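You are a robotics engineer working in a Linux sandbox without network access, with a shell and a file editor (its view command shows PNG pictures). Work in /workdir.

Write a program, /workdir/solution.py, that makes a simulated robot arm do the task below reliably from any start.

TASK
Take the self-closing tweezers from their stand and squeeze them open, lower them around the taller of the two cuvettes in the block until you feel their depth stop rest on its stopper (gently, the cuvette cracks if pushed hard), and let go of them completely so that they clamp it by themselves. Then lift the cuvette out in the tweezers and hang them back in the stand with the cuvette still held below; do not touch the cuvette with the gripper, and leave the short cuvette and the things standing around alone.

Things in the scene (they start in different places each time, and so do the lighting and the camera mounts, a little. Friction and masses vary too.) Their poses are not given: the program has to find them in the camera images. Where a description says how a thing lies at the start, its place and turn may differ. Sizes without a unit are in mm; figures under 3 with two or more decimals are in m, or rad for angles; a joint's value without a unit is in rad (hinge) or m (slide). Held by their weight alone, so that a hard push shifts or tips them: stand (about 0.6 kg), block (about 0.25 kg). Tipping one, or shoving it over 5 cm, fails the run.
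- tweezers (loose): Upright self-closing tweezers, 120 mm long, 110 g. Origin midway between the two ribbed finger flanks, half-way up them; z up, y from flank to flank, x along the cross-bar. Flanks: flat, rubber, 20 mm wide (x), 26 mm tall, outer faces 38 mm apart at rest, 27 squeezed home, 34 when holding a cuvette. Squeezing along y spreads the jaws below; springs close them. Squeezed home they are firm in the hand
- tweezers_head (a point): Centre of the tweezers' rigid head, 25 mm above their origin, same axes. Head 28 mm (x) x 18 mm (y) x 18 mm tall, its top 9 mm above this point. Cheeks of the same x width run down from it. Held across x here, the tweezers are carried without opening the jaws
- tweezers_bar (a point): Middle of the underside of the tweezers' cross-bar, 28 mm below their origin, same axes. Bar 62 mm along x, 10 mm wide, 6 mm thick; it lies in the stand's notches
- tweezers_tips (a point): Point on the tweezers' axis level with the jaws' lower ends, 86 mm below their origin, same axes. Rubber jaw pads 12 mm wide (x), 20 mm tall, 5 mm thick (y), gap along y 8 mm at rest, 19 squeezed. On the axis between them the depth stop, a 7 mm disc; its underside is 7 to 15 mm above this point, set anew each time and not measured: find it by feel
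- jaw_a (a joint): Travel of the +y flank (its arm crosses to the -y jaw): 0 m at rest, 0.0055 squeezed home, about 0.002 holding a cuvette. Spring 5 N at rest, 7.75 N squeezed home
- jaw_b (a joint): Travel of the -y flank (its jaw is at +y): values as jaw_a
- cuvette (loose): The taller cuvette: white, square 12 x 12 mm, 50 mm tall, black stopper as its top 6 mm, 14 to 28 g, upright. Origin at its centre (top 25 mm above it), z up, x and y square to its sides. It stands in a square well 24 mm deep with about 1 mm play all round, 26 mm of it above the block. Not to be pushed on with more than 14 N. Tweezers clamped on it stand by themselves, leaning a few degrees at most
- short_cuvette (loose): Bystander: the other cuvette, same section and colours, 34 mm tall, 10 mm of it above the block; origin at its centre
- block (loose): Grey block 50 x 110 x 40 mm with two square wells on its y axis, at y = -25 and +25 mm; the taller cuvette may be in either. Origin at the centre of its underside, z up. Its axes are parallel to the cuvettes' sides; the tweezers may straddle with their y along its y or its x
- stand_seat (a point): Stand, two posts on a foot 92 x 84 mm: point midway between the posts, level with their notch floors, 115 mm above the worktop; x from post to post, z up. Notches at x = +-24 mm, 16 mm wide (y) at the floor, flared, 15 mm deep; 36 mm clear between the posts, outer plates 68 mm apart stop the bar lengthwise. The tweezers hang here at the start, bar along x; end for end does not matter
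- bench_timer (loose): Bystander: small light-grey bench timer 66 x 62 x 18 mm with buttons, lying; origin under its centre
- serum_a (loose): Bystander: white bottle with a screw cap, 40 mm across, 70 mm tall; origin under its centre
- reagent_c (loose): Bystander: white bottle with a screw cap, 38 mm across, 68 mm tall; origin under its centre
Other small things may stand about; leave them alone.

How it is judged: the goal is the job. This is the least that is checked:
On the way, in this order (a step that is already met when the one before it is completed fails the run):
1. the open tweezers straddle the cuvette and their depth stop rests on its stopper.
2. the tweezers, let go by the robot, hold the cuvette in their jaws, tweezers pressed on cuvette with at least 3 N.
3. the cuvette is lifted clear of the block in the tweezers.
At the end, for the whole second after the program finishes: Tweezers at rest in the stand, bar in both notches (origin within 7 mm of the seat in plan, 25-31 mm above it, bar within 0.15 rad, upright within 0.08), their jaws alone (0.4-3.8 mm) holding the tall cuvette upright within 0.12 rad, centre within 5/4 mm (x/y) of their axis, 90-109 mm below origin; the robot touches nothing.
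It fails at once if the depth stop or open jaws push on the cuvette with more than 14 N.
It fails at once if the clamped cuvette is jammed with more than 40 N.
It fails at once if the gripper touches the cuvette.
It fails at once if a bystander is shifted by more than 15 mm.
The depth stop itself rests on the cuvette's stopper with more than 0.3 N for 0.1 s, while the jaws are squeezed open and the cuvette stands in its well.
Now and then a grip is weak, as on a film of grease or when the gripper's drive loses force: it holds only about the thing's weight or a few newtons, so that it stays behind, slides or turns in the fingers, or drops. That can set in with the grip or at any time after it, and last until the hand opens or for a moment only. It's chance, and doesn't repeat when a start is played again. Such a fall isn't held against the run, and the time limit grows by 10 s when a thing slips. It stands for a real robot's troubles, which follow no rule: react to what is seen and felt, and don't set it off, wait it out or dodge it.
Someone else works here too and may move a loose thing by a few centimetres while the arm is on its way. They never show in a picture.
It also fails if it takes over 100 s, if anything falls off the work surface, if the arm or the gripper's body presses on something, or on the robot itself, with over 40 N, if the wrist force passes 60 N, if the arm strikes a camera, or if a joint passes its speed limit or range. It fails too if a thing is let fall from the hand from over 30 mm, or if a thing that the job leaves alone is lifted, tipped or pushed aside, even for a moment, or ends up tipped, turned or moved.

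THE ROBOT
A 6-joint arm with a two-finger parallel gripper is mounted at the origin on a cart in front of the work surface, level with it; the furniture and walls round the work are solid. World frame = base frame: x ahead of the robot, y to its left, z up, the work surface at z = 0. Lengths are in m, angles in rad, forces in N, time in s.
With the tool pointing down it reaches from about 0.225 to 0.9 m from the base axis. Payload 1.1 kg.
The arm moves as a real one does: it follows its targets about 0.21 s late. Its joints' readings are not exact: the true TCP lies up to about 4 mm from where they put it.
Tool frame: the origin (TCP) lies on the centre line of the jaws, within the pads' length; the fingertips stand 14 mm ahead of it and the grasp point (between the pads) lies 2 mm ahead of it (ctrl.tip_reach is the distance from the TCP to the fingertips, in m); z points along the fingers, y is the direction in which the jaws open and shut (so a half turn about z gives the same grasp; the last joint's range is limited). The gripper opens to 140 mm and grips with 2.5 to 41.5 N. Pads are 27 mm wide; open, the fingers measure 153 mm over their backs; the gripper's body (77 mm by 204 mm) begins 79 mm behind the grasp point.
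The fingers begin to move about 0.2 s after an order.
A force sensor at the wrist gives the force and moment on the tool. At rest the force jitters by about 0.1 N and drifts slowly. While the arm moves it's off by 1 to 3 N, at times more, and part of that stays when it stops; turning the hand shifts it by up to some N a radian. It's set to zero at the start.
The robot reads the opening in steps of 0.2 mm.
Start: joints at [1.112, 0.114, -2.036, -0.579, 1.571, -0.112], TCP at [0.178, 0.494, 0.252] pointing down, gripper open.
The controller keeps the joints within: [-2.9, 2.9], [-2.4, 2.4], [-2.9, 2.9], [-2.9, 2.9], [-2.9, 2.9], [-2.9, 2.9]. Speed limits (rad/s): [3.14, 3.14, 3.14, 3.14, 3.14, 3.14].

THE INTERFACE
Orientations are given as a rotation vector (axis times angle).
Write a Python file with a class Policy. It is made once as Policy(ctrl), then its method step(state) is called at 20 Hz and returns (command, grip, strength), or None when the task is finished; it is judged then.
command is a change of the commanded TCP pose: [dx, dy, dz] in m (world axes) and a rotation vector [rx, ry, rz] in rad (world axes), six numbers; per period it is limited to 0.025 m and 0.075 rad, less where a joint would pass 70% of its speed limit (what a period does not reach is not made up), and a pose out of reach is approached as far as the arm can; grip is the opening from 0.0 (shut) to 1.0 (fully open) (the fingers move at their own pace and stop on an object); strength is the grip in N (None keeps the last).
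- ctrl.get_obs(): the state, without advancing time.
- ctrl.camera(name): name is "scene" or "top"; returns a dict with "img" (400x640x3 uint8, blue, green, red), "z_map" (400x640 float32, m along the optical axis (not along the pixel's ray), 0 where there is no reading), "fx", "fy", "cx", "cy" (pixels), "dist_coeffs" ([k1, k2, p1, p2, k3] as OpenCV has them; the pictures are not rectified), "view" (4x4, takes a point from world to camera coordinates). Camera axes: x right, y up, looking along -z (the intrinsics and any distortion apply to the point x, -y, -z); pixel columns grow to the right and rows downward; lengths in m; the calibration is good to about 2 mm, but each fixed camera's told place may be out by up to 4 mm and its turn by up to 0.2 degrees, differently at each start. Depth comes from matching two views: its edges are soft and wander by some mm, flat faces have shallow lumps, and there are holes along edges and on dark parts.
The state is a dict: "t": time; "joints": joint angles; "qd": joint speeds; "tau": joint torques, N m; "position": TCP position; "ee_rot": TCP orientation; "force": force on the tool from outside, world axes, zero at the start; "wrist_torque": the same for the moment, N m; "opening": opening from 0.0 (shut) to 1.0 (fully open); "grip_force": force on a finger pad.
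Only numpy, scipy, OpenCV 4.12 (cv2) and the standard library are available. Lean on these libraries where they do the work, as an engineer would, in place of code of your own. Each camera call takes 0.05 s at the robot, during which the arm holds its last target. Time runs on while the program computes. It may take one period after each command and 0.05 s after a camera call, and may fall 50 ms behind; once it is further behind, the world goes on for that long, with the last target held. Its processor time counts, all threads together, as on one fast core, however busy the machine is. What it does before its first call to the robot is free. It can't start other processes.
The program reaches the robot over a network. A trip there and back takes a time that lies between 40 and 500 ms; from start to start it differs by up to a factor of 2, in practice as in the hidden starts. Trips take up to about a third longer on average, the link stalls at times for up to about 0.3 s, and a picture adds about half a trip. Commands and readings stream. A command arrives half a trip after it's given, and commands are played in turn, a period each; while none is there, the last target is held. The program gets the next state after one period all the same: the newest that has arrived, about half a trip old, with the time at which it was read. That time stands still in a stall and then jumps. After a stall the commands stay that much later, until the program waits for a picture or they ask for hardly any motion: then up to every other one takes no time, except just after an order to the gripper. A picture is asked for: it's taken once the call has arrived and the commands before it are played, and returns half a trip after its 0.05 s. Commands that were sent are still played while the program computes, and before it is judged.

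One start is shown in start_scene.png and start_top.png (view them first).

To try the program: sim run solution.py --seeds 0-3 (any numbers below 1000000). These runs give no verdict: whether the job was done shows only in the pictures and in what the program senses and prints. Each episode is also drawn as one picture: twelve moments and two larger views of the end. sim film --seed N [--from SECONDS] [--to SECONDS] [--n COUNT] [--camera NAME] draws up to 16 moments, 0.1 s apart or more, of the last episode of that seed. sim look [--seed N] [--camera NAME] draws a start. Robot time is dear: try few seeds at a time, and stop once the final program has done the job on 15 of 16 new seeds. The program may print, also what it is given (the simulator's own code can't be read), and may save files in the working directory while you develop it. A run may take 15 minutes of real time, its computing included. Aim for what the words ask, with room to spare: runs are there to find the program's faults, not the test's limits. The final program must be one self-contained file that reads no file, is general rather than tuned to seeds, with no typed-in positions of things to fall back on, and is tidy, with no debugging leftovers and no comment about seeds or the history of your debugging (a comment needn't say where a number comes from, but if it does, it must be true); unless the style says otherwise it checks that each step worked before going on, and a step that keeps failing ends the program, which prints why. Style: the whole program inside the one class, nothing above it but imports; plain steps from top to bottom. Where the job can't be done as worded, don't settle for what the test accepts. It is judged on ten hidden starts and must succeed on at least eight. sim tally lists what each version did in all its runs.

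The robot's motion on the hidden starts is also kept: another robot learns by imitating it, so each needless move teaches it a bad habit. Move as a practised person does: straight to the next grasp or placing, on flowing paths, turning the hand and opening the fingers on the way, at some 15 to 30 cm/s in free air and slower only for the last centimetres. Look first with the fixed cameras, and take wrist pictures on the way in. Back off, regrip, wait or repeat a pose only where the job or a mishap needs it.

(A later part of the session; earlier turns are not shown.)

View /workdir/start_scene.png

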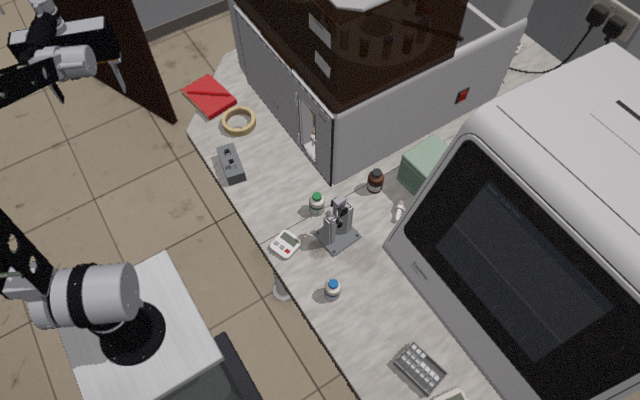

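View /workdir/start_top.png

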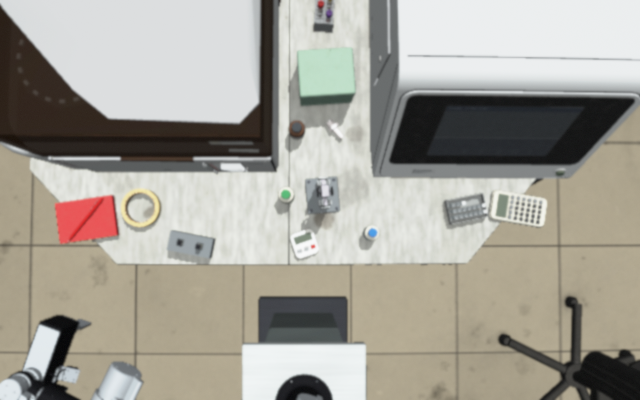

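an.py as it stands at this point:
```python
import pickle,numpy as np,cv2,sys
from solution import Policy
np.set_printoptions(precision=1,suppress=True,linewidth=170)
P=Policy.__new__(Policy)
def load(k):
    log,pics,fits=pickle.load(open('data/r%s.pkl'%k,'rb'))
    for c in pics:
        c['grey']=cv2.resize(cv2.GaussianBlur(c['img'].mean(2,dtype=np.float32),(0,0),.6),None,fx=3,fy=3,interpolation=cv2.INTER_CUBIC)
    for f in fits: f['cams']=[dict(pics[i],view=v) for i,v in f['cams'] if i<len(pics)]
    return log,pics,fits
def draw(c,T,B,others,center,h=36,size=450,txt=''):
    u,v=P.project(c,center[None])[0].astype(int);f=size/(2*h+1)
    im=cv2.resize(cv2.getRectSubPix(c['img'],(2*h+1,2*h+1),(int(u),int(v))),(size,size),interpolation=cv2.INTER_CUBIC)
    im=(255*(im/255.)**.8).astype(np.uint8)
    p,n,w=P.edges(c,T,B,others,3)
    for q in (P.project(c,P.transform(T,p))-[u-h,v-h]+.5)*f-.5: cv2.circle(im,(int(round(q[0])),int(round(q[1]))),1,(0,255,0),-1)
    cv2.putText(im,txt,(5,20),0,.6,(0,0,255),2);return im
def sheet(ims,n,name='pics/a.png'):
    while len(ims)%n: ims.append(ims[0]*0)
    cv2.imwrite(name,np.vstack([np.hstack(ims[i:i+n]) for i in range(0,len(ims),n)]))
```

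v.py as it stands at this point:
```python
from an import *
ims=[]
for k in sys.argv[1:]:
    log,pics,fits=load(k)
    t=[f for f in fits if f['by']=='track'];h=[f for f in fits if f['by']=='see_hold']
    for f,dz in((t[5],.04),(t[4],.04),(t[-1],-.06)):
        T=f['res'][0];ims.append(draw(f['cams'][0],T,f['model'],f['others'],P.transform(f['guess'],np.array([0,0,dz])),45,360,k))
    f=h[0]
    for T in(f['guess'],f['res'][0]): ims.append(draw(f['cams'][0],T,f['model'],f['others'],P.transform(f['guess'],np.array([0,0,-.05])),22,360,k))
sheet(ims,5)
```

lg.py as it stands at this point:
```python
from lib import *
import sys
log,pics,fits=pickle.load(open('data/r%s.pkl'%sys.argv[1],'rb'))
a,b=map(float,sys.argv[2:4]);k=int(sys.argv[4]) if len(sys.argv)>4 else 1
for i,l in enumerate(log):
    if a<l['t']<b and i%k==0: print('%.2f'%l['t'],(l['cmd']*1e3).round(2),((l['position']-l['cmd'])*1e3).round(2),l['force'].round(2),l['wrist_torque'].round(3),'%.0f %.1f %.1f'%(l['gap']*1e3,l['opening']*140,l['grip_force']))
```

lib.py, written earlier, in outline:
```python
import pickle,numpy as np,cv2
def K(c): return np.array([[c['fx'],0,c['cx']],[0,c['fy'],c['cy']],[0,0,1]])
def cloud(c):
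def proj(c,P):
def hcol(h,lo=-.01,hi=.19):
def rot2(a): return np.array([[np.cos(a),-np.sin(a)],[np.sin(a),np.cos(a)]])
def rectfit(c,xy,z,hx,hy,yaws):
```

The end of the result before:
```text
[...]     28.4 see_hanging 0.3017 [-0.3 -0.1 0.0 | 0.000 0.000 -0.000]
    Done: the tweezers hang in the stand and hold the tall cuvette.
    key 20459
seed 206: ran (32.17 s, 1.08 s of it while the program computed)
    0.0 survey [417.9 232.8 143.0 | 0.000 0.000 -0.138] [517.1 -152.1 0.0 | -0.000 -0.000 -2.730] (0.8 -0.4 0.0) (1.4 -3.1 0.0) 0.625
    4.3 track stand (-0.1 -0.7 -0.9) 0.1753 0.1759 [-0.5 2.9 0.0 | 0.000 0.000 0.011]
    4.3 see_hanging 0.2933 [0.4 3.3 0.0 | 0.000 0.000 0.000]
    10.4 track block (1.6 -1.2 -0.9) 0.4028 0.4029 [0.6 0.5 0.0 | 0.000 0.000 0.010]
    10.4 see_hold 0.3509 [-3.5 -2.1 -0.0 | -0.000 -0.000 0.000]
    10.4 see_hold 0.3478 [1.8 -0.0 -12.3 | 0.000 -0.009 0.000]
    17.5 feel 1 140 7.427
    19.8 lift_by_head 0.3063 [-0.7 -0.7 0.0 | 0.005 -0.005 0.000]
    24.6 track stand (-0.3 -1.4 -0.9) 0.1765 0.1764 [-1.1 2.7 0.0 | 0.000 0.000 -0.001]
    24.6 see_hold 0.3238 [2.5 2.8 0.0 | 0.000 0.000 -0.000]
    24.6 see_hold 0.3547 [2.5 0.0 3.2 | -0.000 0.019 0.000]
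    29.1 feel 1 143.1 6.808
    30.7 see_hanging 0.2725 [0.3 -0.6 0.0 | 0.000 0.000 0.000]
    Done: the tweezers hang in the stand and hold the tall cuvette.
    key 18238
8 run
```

```bash
cd /workdir; cat > v.py <<'E'
from an import *
import glob
ims=[];ims2=[]
for fn in sorted(glob.glob('data/r*.pkl')):
    k=fn[6:-4];log,pics,fits=load(k)
    h=[f for f in fits if f['by']=='see_hold' and len(f['axes'])==2]
    if h[-1]['guess'][1,3]<0 or len(h[-1]['model'])<12: continue
    f=h[-1];c=f['cams'][0];TW=P.tweezers_model(2)
    T=P.fit([c],f['res'][0],TW,f['others']+[(f['res'][0],P.CLAMPED)],[(P.X*.001,2),(P.Y*.001,2),(P.PITCH*.01,2)])[0]
    C,s=P.fit([c],T,P.CLAMPED[1:],[(T,TW)],[(P.X*.001,5)])
    g=h[-2];print(k,'block direct',(np.linalg.inv(g['guess'])@g['res'][0])[:2,3]*1e3,'cuvette x in jaws %.1f (%.2f)'%((np.linalg.inv(T)@C)[0,3]*1e3,s))
    ims.append(draw(c,T,TW+P.CLAMPED,f['others'],P.transform(T,np.array([0,0,-.06])),24,300,k))
    r=[f for f in fits if f['by']=='centre' and f['cams'][0]['id']==1][0]
    ims2.append(draw(r['cams'][0],r['res'][0],r['model'],r['others'],P.transform(r['guess'],np.array([0,0,-.03])),24,300,k))
sheet(ims[:12]+ims2[:12],6)
E
python3 v.py; python3 lg.py 5435 13.2 14.6
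```

View /workdir/pics/a.png

```text
14955 block direct [-1.4 -1.2] cuvette x in jaws 1.7 (0.18)
18238 block direct [-3.5 -2.1] cuvette x in jaws 1.0 (0.22)
20459 block direct [-0.7 -0.4] cuvette x in jaws 2.9 (0.34)
20732 block direct [-0.2 -0.9] cuvette x in jaws 0.4 (0.29)
2266 block direct [-0.7 -0.7] cuvette x in jaws 1.2 (0.40)
24669 block direct [-0.8 -0.9] cuvette x in jaws 0.7 (0.18)
24762 block direct [-0.5 -0.1] cuvette x in jaws 1.1 (0.15)
2605 block direct [-0.8 -1.4] cuvette x in jaws 1.1 (0.33)
30086 block direct [-2.9 -1.4] cuvette x in jaws 1.2 (0.27)
5435 block direct [ 0.8 -0.5] cuvette x in jaws 0.7 (0.40)
6298 block direct [-2.9 -3. ] cuvette x in jaws 3.7 (0.03)
13.25 [ 541.51 -186.95  146.65] [-0.06  0.06  1.69] [-0.86  0.18 -0.66] [-0.018  0.081  0.014] 0 26.6 30.0
13.28 [ 541.51 -186.95  146.45] [-0.07  0.06  1.75] [-0.79 -0.12 -0.93] [0.004 0.097 0.009] 0 26.6 30.0
13.34 [ 541.51 -186.95  146.25] [-0.09  0.06  1.71] [-0.97  0.34 -0.59] [-0.011  0.129  0.006] 0 26.6 30.0
13.39 [ 541.51 -186.95  146.05] [-0.11  0.07  1.71] [-1.29  0.2  -0.75] [-0.014  0.155  0.001] 0 26.6 30.0
13.45 [ 541.51 -186.95  145.85] [-0.13  0.07  1.67] [-1.13  0.04 -0.6 ] [-0.011  0.185  0.005] 0 26.6 30.0
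13.49 [ 541.51 -186.95  145.65] [-0.14  0.07  1.7 ] [-0.91  0.2  -0.52] [-0.002  0.231 -0.006] 0 26.6 30.0
13.54 [ 541.51 -186.95  145.45] [-0.16  0.08  1.69] [-1.39 -0.04 -0.34] [-0.013  0.251 -0.004] 0 26.6 30.0
13.60 [ 541.51 -186.95  145.25] [-0.18  0.09  1.65] [-1.24  0.08 -0.34] [-0.015  0.304  0.   ] 0 26.6 30.0
13.64 [ 541.51 -186.95  145.05] [-0.2   0.09  1.67] [-1.52  0.28 -0.28] [-0.011  0.346  0.004] 0 26.6 30.0
13.70 [ 541.51 -186.95  144.85] [-0.22  0.09  1.62] [-1.82  0.37  0.16] [-0.021  0.399 -0.001] 0 26.6 30.0
13.73 [ 541.51 -186.95  147.41] [-0.17  0.07 -1.  ] [-2.78  0.74  1.38] [0.031 0.566 0.019] 0 26.6 30.0
13.79 [ 541.51 -186.95  147.41] [-0.09  0.02 -1.03] [-4.13  0.94  2.59] [0.14  0.807 0.011] 0 26.6 30.0
13.84 [ 541.51 -186.95  147.41] [-0.05 -0.02 -1.06] [-5.02  1.17  3.59] [0.183 0.971 0.027] 0 26.6 30.0
13.88 [ 541.51 -186.95  147.41] [-0.02 -0.07 -1.09] [-5.59  1.35  4.74] [0.195 1.133 0.021] 0 26.6 30.0
13.95 [ 541.51 -186.95  147.41] [ 0.04 -0.14 -1.13] [-7.04  1.66  6.42] [0.281 1.398 0.041] 0 26.6 30.0
13.99 [ 541.51 -186.95  147.41] [ 0.07 -0.19 -1.16] [-7.9   2.06  7.21] [0.306 1.519 0.042] 0 26.6 30.0
14.03 [ 541.51 -186.95  146.41] [ 0.08 -0.21 -0.17] [-7.93  1.68  7.71] [0.326 1.576 0.049] 0 26.6 30.0
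14.10 [ 541.51 -186.95  146.41] [ 0.08 -0.21 -0.16] [-7.53  1.84  7.4 ] [0.322 1.548 0.048] 0 26.6 30.0
14.14 [ 541.51 -186.95  146.41] [ 0.06 -0.19 -0.13] [-6.89  1.32  5.82] [0.253 1.361 0.038] 0 26.6 30.0
14.20 [ 541.51 -186.95  146.41] [-0.04 -0.14 -0.09] [-4.92  0.82  3.7 ] [0.12  0.966 0.021] 0 26.6 30.0
14.25 [ 541.51 -186.95  146.41] [-0.11 -0.1  -0.08] [-4.05  0.65  2.95] [ 0.015  0.743 -0.009] 0 26.6 30.0
14.30 [ 541.51 -186.95  146.41] [-0.18 -0.07 -0.06] [-2.83  0.47  2.17] [-0.069  0.506 -0.013] 0 26.6 30.0
14.35 [ 541.51 -186.95  146.41] [-0.22 -0.04 -0.05] [-2.49  0.19  1.58] [-0.058  0.433 -0.009] 0 26.6 30.0
14.38 [ 541.51 -186.95  146.41] [-0.22 -0.05 -0.05] [-2.48 -0.21  1.62] [-0.064  0.447 -0.003] 0 26.6 30.0
14.45 [ 541.51 -186.95  146.41] [-0.21 -0.04 -0.05] [-2.59  0.03  1.82] [-0.076  0.46  -0.011] 0 26.6 30.0
14.50 [ 541.51 -186.95  146.41] [-0.21 -0.03 -0.04] [-2.57 -0.13  1.56] [-0.097  0.463 -0.009] 27 26.6 30.0
14.55 [ 541.51 -186.95  146.41] [-0.2  -0.02 -0.04] [-2.8  -0.1   1.56] [-0.087  0.479 -0.008] 28 26.6 30.0
14.57 [ 541.51 -186.95  146.41] [-0.2  -0.01 -0.04] [-2.88  0.07  1.54] [-0.093  0.468 -0.01 ] 29 26.6 30.0
```

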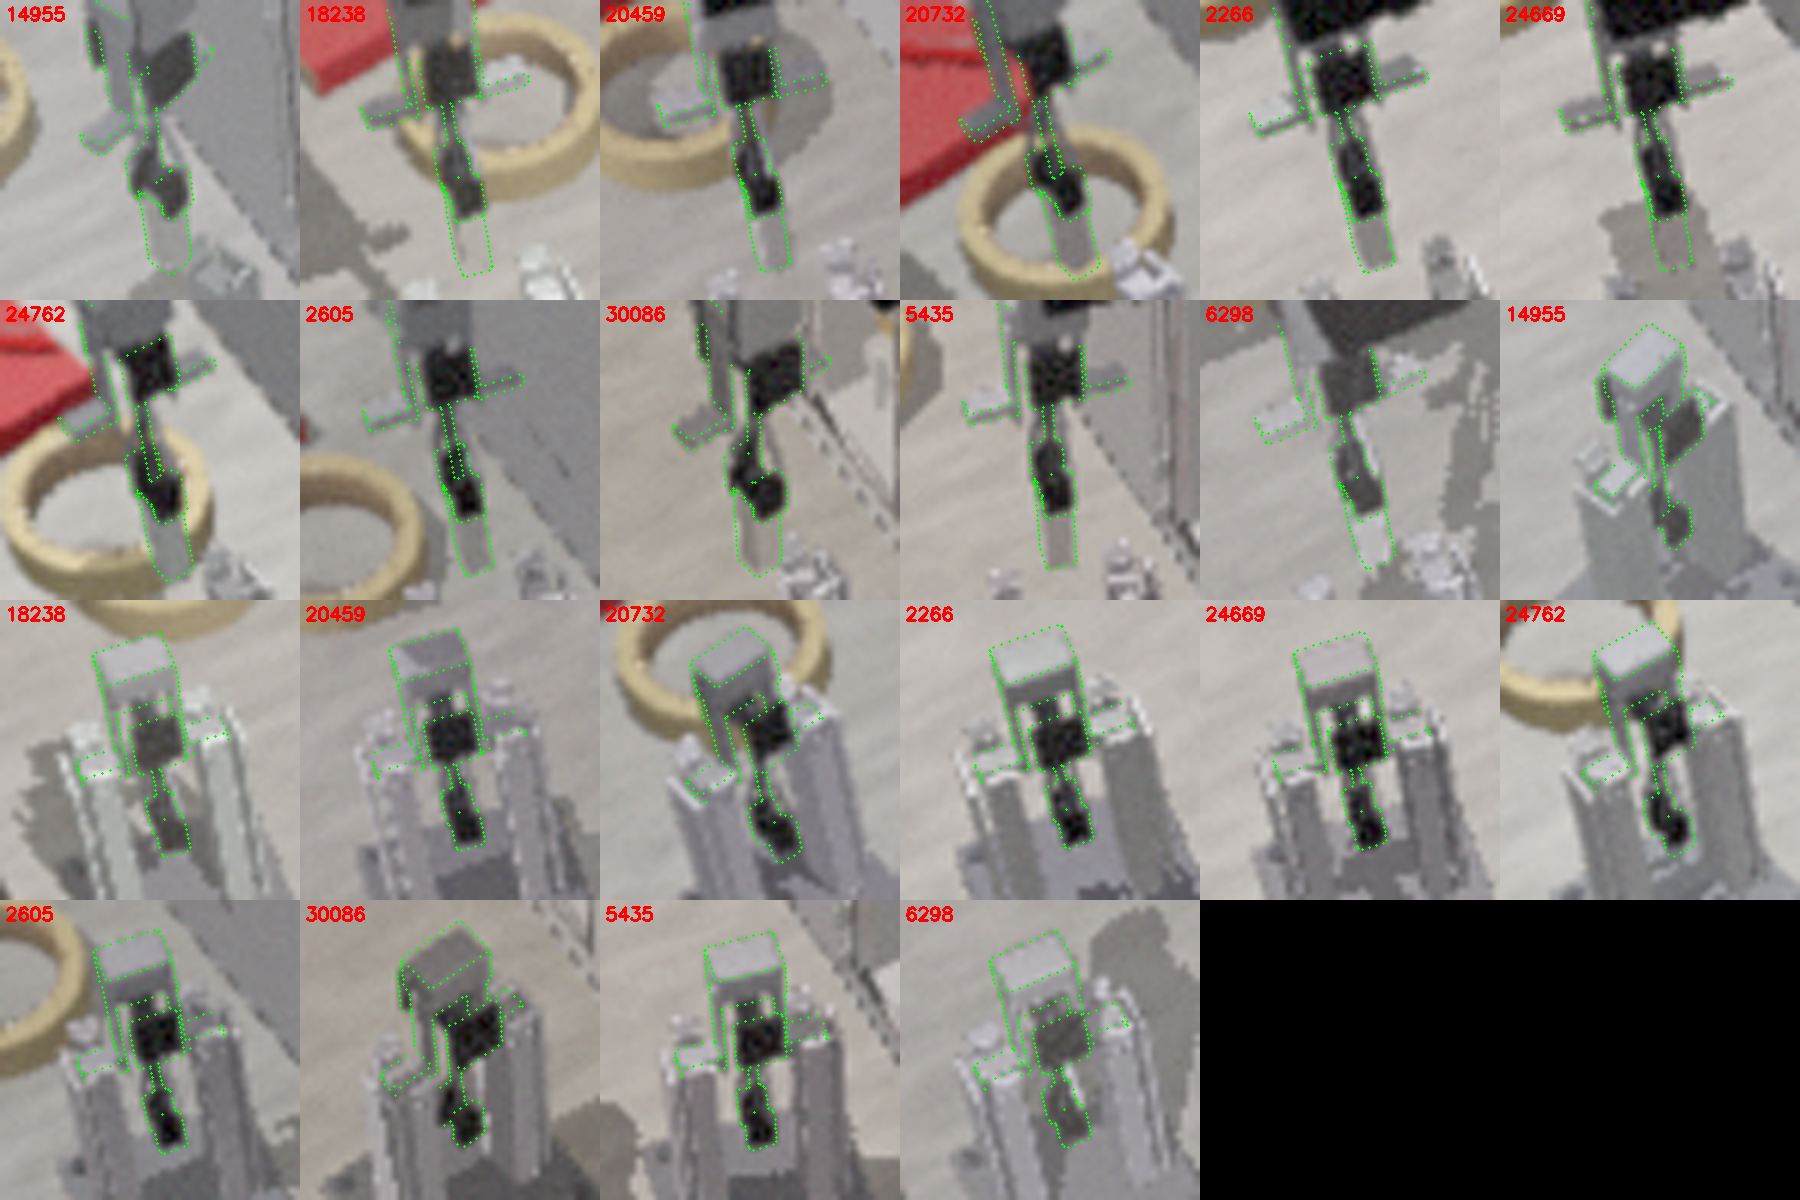

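```bash
cd /workdir; python3 lg.py 5435 11.6 13.3 2;echo; python3 lg.py 5435 14.6 18.4 3; echo; python3 lg.py 20459 12.4 16.3 2; cat > v.py <<'E'
from lib import *
for k in('5435','20459'):
    log,pics,fits=pickle.load(open(f'data/r{k}.pkl','rb'))
    for c in pics[:2]:
        P=cloud(c).reshape(-1,3);P=P[np.isfinite(P[:,0])]
        m=(P[:,1]<-.2)&(P[:,1]>-.3)&(P[:,0]>.55)&(P[:,0]<.75)
        print(k,c['name'],[(z,int(1e3*np.median(P[m&(abs(P[:,2]-z/1e3)<.005),0].tolist() or [0]))) for z in range(60,300,15)])
c=pics[1];cv2.imwrite('pics/a.png',np.hstack([cv2.resize(pics[1]['img'][160:330,320:490],None,fx=5,fy=5,interpolation=cv2.INTER_CUBIC),cv2.resize(pics[0]['img'][90:260,320:490],None,fx=5,fy=5,interpolation=cv2.INTER_CUBIC)]))
E
python3 v.py
```

View /workdir/pics/a.png

```text
11.70 [ 541.51 -186.95  152.85] [-0.18 -0.4   1.45] [-0.64  0.24 -1.56] [-0.034 -0.004  0.011] 0 26.6 30.0
11.80 [ 541.51 -186.95  152.45] [-0.14 -0.41  1.14] [-0.69  0.53 -1.66] [-0.031 -0.01   0.016] 0 26.6 30.0
11.89 [ 541.51 -186.95  152.05] [-0.04 -0.28  1.33] [-0.53  0.46 -1.26] [-0.027 -0.007  0.008] 0 26.6 30.0
12.00 [ 541.51 -186.95  151.65] [ 0.03 -0.14  1.6 ] [-0.49  0.72 -1.71] [-0.026 -0.006  0.006] 0 26.6 30.0
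12.10 [ 541.51 -186.95  151.25] [ 0.05 -0.06  1.77] [-0.07  0.45 -1.28] [-0.025 -0.021  0.013] 0 26.6 30.0
12.19 [ 541.51 -186.95  150.85] [ 0.03 -0.02  1.82] [-0.21  0.42 -1.75] [-0.029 -0.02   0.007] 0 26.6 30.0
12.28 [ 541.51 -186.95  150.45] [0.01 0.01 1.82] [-0.32  0.47 -1.36] [-0.022 -0.013  0.008] 0 26.6 30.0
12.40 [ 541.51 -186.95  150.05] [0.   0.01 1.74] [-0.24  0.42 -1.22] [-0.007 -0.004  0.005] 0 26.6 30.0
12.49 [ 541.51 -186.95  149.65] [-0.    0.01  1.77] [-0.24  0.44 -1.34] [-0.009 -0.011  0.007] 0 26.6 30.0
12.60 [ 541.51 -186.95  149.25] [-0.    0.02  1.74] [-0.39  0.42 -1.39] [-0.01  -0.016  0.005] 0 26.6 30.0
12.69 [ 541.51 -186.95  148.85] [-0.    0.02  1.77] [-0.15  0.3  -0.99] [-0.015 -0.01  -0.   ] 0 26.6 30.0
12.79 [ 541.51 -186.95  148.45] [-0.    0.02  1.77] [-0.49  0.26 -0.98] [-0.009 -0.021  0.011] 0 26.6 30.0
12.89 [ 541.51 -186.95  148.05] [0.   0.03 1.77] [-0.38  0.26 -1.06] [-0.013 -0.013  0.018] 0 26.6 30.0
13.00 [ 541.51 -186.95  147.65] [-0.    0.04  1.73] [-0.71  0.2  -0.92] [-0.    -0.009  0.012] 0 26.6 30.0
13.09 [ 541.51 -186.95  147.25] [-0.02  0.04  1.75] [-0.69 -0.1  -0.9 ] [-0.015  0.009  0.012] 0 26.6 30.0
13.19 [ 541.51 -186.95  146.85] [-0.05  0.05  1.74] [-0.9  -0.04 -0.93] [-0.02   0.045  0.007] 0 26.6 30.0
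13.28 [ 541.51 -186.95  146.45] [-0.07  0.06  1.75] [-0.79 -0.12 -0.93] [0.004 0.097 0.009] 0 26.6 30.0

14.70 [ 541.51 -186.95  146.41] [-0.18 -0.01 -0.03] [-3.   -0.26  1.22] [-0.107  0.539 -0.005] 31 26.6 30.0
14.85 [ 541.51 -186.95  146.41] [-0.17  0.01 -0.03] [-2.96 -0.3   1.01] [-0.108  0.552 -0.014] 35 26.6 30.0
14.99 [ 541.51 -186.95  146.41] [-0.13  0.08 -0.03] [-3.21 -0.1   1.27] [-0.035  0.545 -0.01 ] 39 27.4 7.7
15.14 [ 541.51 -186.95  146.41] [-0.11  0.08 -0.02] [-3.38 -0.03  1.  ] [-0.053  0.57  -0.009] 74 30.7 6.8
15.30 [ 541.51 -186.95  146.41] [-0.1   0.21 -0.05] [-3.1   0.54  0.96] [0.084 0.561 0.005] 74 34.5 4.3
15.44 [ 541.52 -186.96  146.89] [ 0.49  0.13 -0.13] [-0.02  0.13 -0.01] [-0.02  -0.003  0.008] 74 37.8 0.0
15.59 [ 541.62 -187.04  152.89] [ 0.46  0.18 -6.06] [-0.33 -0.01 -0.53] [-0.009 -0.009  0.004] 74 50.0 0.0
15.74 [ 541.83 -187.22  165.72] [  0.25   0.37 -18.9 ] [-0.46  0.32 -0.35] [-0.03  -0.033  0.015] 74 72.3 0.0
15.90 [ 541.97 -187.35  174.47] [ -0.18   0.62 -27.34] [-0.65  0.07 -0.34] [-0.018 -0.017  0.007] 74 73.9 0.0
16.05 [ 541.99 -187.37  175.9 ] [ -0.4    0.56 -22.25] [-0.79  0.35 -1.22] [-0.037 -0.026  0.006] 74 74.1 0.0
16.20 [ 541.99 -187.37  175.9 ] [  0.26   0.13 -10.51] [-0.14  0.02 -0.33] [-0.017 -0.029  0.013] 74 74.1 0.0
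16.68 [ 541.99 -187.37  175.9 ] [-0.07  0.16 -0.52] [-0.58  0.53 -0.21] [-0.031 -0.007  0.001] 0 74.1 0.0
16.68 [ 541.99 -187.37  175.9 ] [-0.07  0.16 -0.52] [-0.58  0.53 -0.21] [-0.031 -0.007  0.001] 0 74.1 0.0
17.02 [ 541.99 -187.37  175.9 ] [-0.    0.11 -0.14] [-0.03  0.44 -0.07] [-0.02  -0.007  0.002] 0 74.1 0.0
17.17 [ 541.99 -187.37  175.9 ] [ 0.01  0.11 -0.09] [ 0.02  0.45 -0.22] [-0.028 -0.006  0.006] 0 74.1 0.0
17.32 [ 541.99 -187.37  175.9 ] [ 0.02  0.11 -0.06] [-0.1   0.43 -0.28] [-0.024 -0.001 -0.006] 0 55.5 0.0
17.47 [ 541.99 -187.37  175.9 ] [ 0.02  0.1  -0.05] [-0.23  0.45 -0.23] [-0.014 -0.02  -0.006] 0 23.4 0.0
17.61 [ 541.99 -187.37  177.4 ] [ 0.01  0.08 -1.56] [-0.36  0.25 -0.37] [-0.001 -0.039  0.004] 0 17.9 30.0
17.76 [ 541.99 -187.37  186.86] [  0.01   0.08 -11.02] [ 0.02  0.54 -0.28] [ 0.    -0.029  0.002] 0 17.9 30.0
17.91 [ 541.99 -187.37  205.98] [ -0.05   0.1  -30.14] [-0.11  0.59 -0.68] [-0.005 -0.07   0.005] 0 17.9 30.0
18.07 [ 541.99 -187.37  228.4 ] [ -0.49   0.31 -50.89] [ 0.3   0.81 -1.19] [-0.022 -0.135 -0.001] 0 17.9 30.0
18.21 [ 541.99 -187.37  250.9 ] [ -0.37   0.25 -64.8 ] [-0.34 -0.71 -2.82] [-0.016 -0.101  0.021] 0 17.9 30.0
18.37 [ 541.98 -187.26  273.34] [  0.03  -0.04 -68.83] [-1.18 -0.33 -2.35] [-0.012 -0.013  0.005] 0 17.9 30.0

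12.52 [ 544.1  -211.09  146.44] [-0.83 -0.23  1.68] [-6.13 -0.14  1.47] [-0.001  1.296  0.009] 0 26.6 30.0
12.62 [ 544.1  -211.09  146.04] [-0.89 -0.23  1.66] [-6.28 -0.37  1.95] [-0.015  1.363 -0.007] 0 26.6 30.0
12.71 [ 544.1  -211.09  145.64] [-0.95 -0.23  1.67] [-6.45  0.15  1.96] [ 0.005  1.41  -0.008] 0 26.6 30.0
12.82 [ 544.1  -211.09  145.24] [-1.02 -0.23  1.6 ] [-6.57 -0.11  2.24] [0.    1.467 0.002] 0 26.6 30.0
12.91 [ 544.1  -211.09  144.84] [-1.08 -0.22  1.6 ] [-6.8  -0.23  2.45] [-0.01   1.506  0.006] 0 26.6 30.0
13.01 [ 544.1  -211.09  147.22] [-1.15 -0.22 -1.22] [-7.17  0.08  2.54] [-0.002  1.571 -0.011] 0 26.6 30.0
13.12 [ 544.1  -211.09  147.22] [-1.22 -0.21 -1.69] [-7.71 -0.06  2.46] [-0.009  1.624  0.008] 0 26.6 30.0
13.22 [ 544.1  -211.09  147.22] [-1.29 -0.2  -2.13] [-7.95 -0.17  2.66] [-0.014  1.653 -0.   ] 0 26.6 30.0
13.31 [ 544.1  -211.09  146.22] [-1.34 -0.18 -1.4 ] [-7.55 -0.45  2.26] [-0.031  1.602  0.002] 0 26.6 30.0
13.40 [ 544.1  -211.09  146.22] [-1.34 -0.18 -1.4 ] [-7.92 -0.31  2.04] [-0.04   1.588 -0.001] 0 26.6 30.0
13.52 [ 544.1  -211.09  146.22] [-1.44 -0.12 -1.3 ] [-5.4  -0.92  0.03] [-0.202  1.145 -0.026] 0 26.6 30.0
13.61 [ 544.1  -211.09  146.22] [-1.46 -0.1  -1.28] [-4.87 -0.87 -0.22] [-0.218  1.061 -0.024] 0 26.6 30.0
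13.69 [ 544.1  -211.09  146.02] [-1.46 -0.09 -1.08] [-4.91 -0.97  0.09] [-0.236  1.078 -0.023] 0 26.6 30.0
13.82 [ 544.1  -211.09  145.62] [-1.45 -0.07 -0.68] [-5.07 -1.2  -0.16] [-0.262  1.096 -0.025] 0 26.6 30.0
13.92 [ 544.1  -211.09  145.22] [-1.45 -0.07 -0.27] [-5.34 -1.32 -0.14] [-0.274  1.097 -0.03 ] 0 26.6 30.0
14.03 [ 544.1  -211.09  144.82] [-1.45 -0.07  0.12] [-5.18 -1.47 -0.18] [-0.262  1.096 -0.034] 0 26.6 30.0
14.11 [ 544.1  -211.09  144.42] [-1.45 -0.08  0.52] [-5.3  -1.34  0.2 ] [-0.275  1.112 -0.018] 0 26.6 30.0
14.22 [ 544.1  -211.09  144.02] [-1.44 -0.08  0.93] [-5.41 -1.17 -0.3 ] [-0.251  1.128 -0.019] 0 26.6 30.0
14.31 [ 544.1  -211.09  143.62] [-1.39 -0.11  1.32] [-6.12 -0.83  0.37] [-0.193  1.338 -0.011] 0 26.6 30.0
14.42 [ 544.1  -211.09  145.81] [-1.32 -0.17 -1.  ] [-8.11 -0.43  2.14] [-0.063  1.737 -0.008] 0 26.6 30.0
14.52 [ 544.1  -211.09  145.81] [-1.27 -0.21 -1.13] [-9.94  0.01  3.56] [ 0.027  2.061 -0.01 ] 0 26.6 30.0
14.62 [ 544.1  -211.09  145.81] [-1.29 -0.23 -1.45] [-9.99 -0.32  3.87] [-0.012  2.166 -0.005] 0 26.6 30.0
14.72 [ 544.1  -211.09  144.81] [-1.36 -0.23 -0.87] [-10.45  -0.43   4.05] [-0.006  2.207 -0.013] 0 26.6 30.0
14.81 [ 544.1  -211.09  144.81] [-1.39 -0.22 -0.96] [-10.05  -0.85   3.45] [-0.049  2.122 -0.006] 0 26.6 30.0
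14.92 [ 544.1  -211.09  144.81] [-1.43 -0.18 -0.9 ] [-8.24 -1.46  2.12] [-0.158  1.788 -0.008] 0 26.6 30.0
15.02 [ 544.1  -211.09  144.81] [-1.49 -0.14 -0.84] [-7.23 -1.44  1.03] [-0.243  1.518 -0.028] 0 26.6 30.0
15.12 [ 544.1  -211.09  144.81] [-1.49 -0.14 -0.83] [-7.03 -1.48  0.6 ] [-0.229  1.532 -0.022] 0 26.6 30.0
15.22 [ 544.1  -211.09  144.81] [-1.49 -0.14 -0.83] [-7.15 -1.3   1.1 ] [-0.247  1.527 -0.011] 28 26.6 30.0
15.32 [ 544.1  -211.09  144.81] [-1.49 -0.14 -0.84] [-7.11 -1.44  1.1 ] [-0.232  1.532 -0.024] 30 26.6 30.0
15.40 [ 544.1  -211.09  144.81] [-1.49 -0.14 -0.84] [-7.05 -1.54  0.87] [-0.238  1.548 -0.012] 33 26.6 30.0
15.51 [ 544.1  -211.09  144.81] [-1.49 -0.14 -0.84] [-7.33 -1.3   1.03] [-0.229  1.537 -0.02 ] 35 26.6 30.0
15.62 [ 544.1  -211.09  144.81] [-1.49 -0.14 -0.84] [-7.3  -1.5   0.89] [-0.23   1.531 -0.022] 37 26.6 30.0
15.71 [ 544.1  -211.09  144.81] [-1.25 -0.05 -0.69] [-4.28 -1.6   0.9 ] [-0.194  1.002 -0.007] 40 27.6 8.2
15.82 [ 544.1  -211.09  144.81] [-1.11  0.17 -0.68] [-5.39 -0.46  0.78] [-0.019  1.105  0.008] 74 29.7 7.1
15.92 [ 544.1  -211.09  144.81] [-1.1   0.19 -0.67] [-5.25 -0.57  1.07] [-0.046  1.096 -0.007] 74 32.1 6.5
16.02 [ 544.1  -211.09  144.81] [-0.79  0.21 -0.47] [-3.48 -0.32 -0.42] [-0.086  0.73  -0.015] 74 34.5 3.8
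16.11 [ 544.06 -211.1   145.29] [1.18 0.18 0.44] [-0.12 -0.09  0.41] [-0.013 -0.016 -0.002] 74 36.7 0.0
16.19 [ 543.85 -211.14  148.25] [ 1.91  0.19 -2.11] [-0.4  -0.52  0.72] [-0.003  0.01   0.025] 74 38.7 0.0
16.27 [ 543.34 -211.24  155.1 ] [ 2.44  0.35 -8.96] [-0.55 -0.52  0.49] [0.    0.01  0.026] 74 45.6 0.0
5435 top [(60, 572), (75, 575), (90, 576), (105, 575), (120, 576), (135, 579), (150, 584), (165, 590), (180, 596), (195, 602), (210, 607), (225, 610), (240, 614), (255, 620), (270, 628), (285, 637)]
5435 scene [(60, 593), (75, 591), (90, 583), (105, 578), (120, 576), (135, 577), (150, 582), (165, 588), (180, 594), (195, 600), (210, 605), (225, 610), (240, 616), (255, 622), (270, 628), (285, 634)]
20459 top [(60, 576), (75, 575), (90, 577), (105, 575), (120, 576), (135, 578), (150, 581), (165, 585), (180, 590), (195, 595), (210, 600), (225, 606), (240, 613), (255, 620), (270, 625), (285, 632)]
20459 scene [(60, 552), (75, 582), (90, 577), (105, 574), (120, 572), (135, 575), (150, 580), (165, 586), (180, 592), (195, 598), (210, 603), (225, 609), (240, 614), (255, 620), (270, 625), (285, 631)]
```

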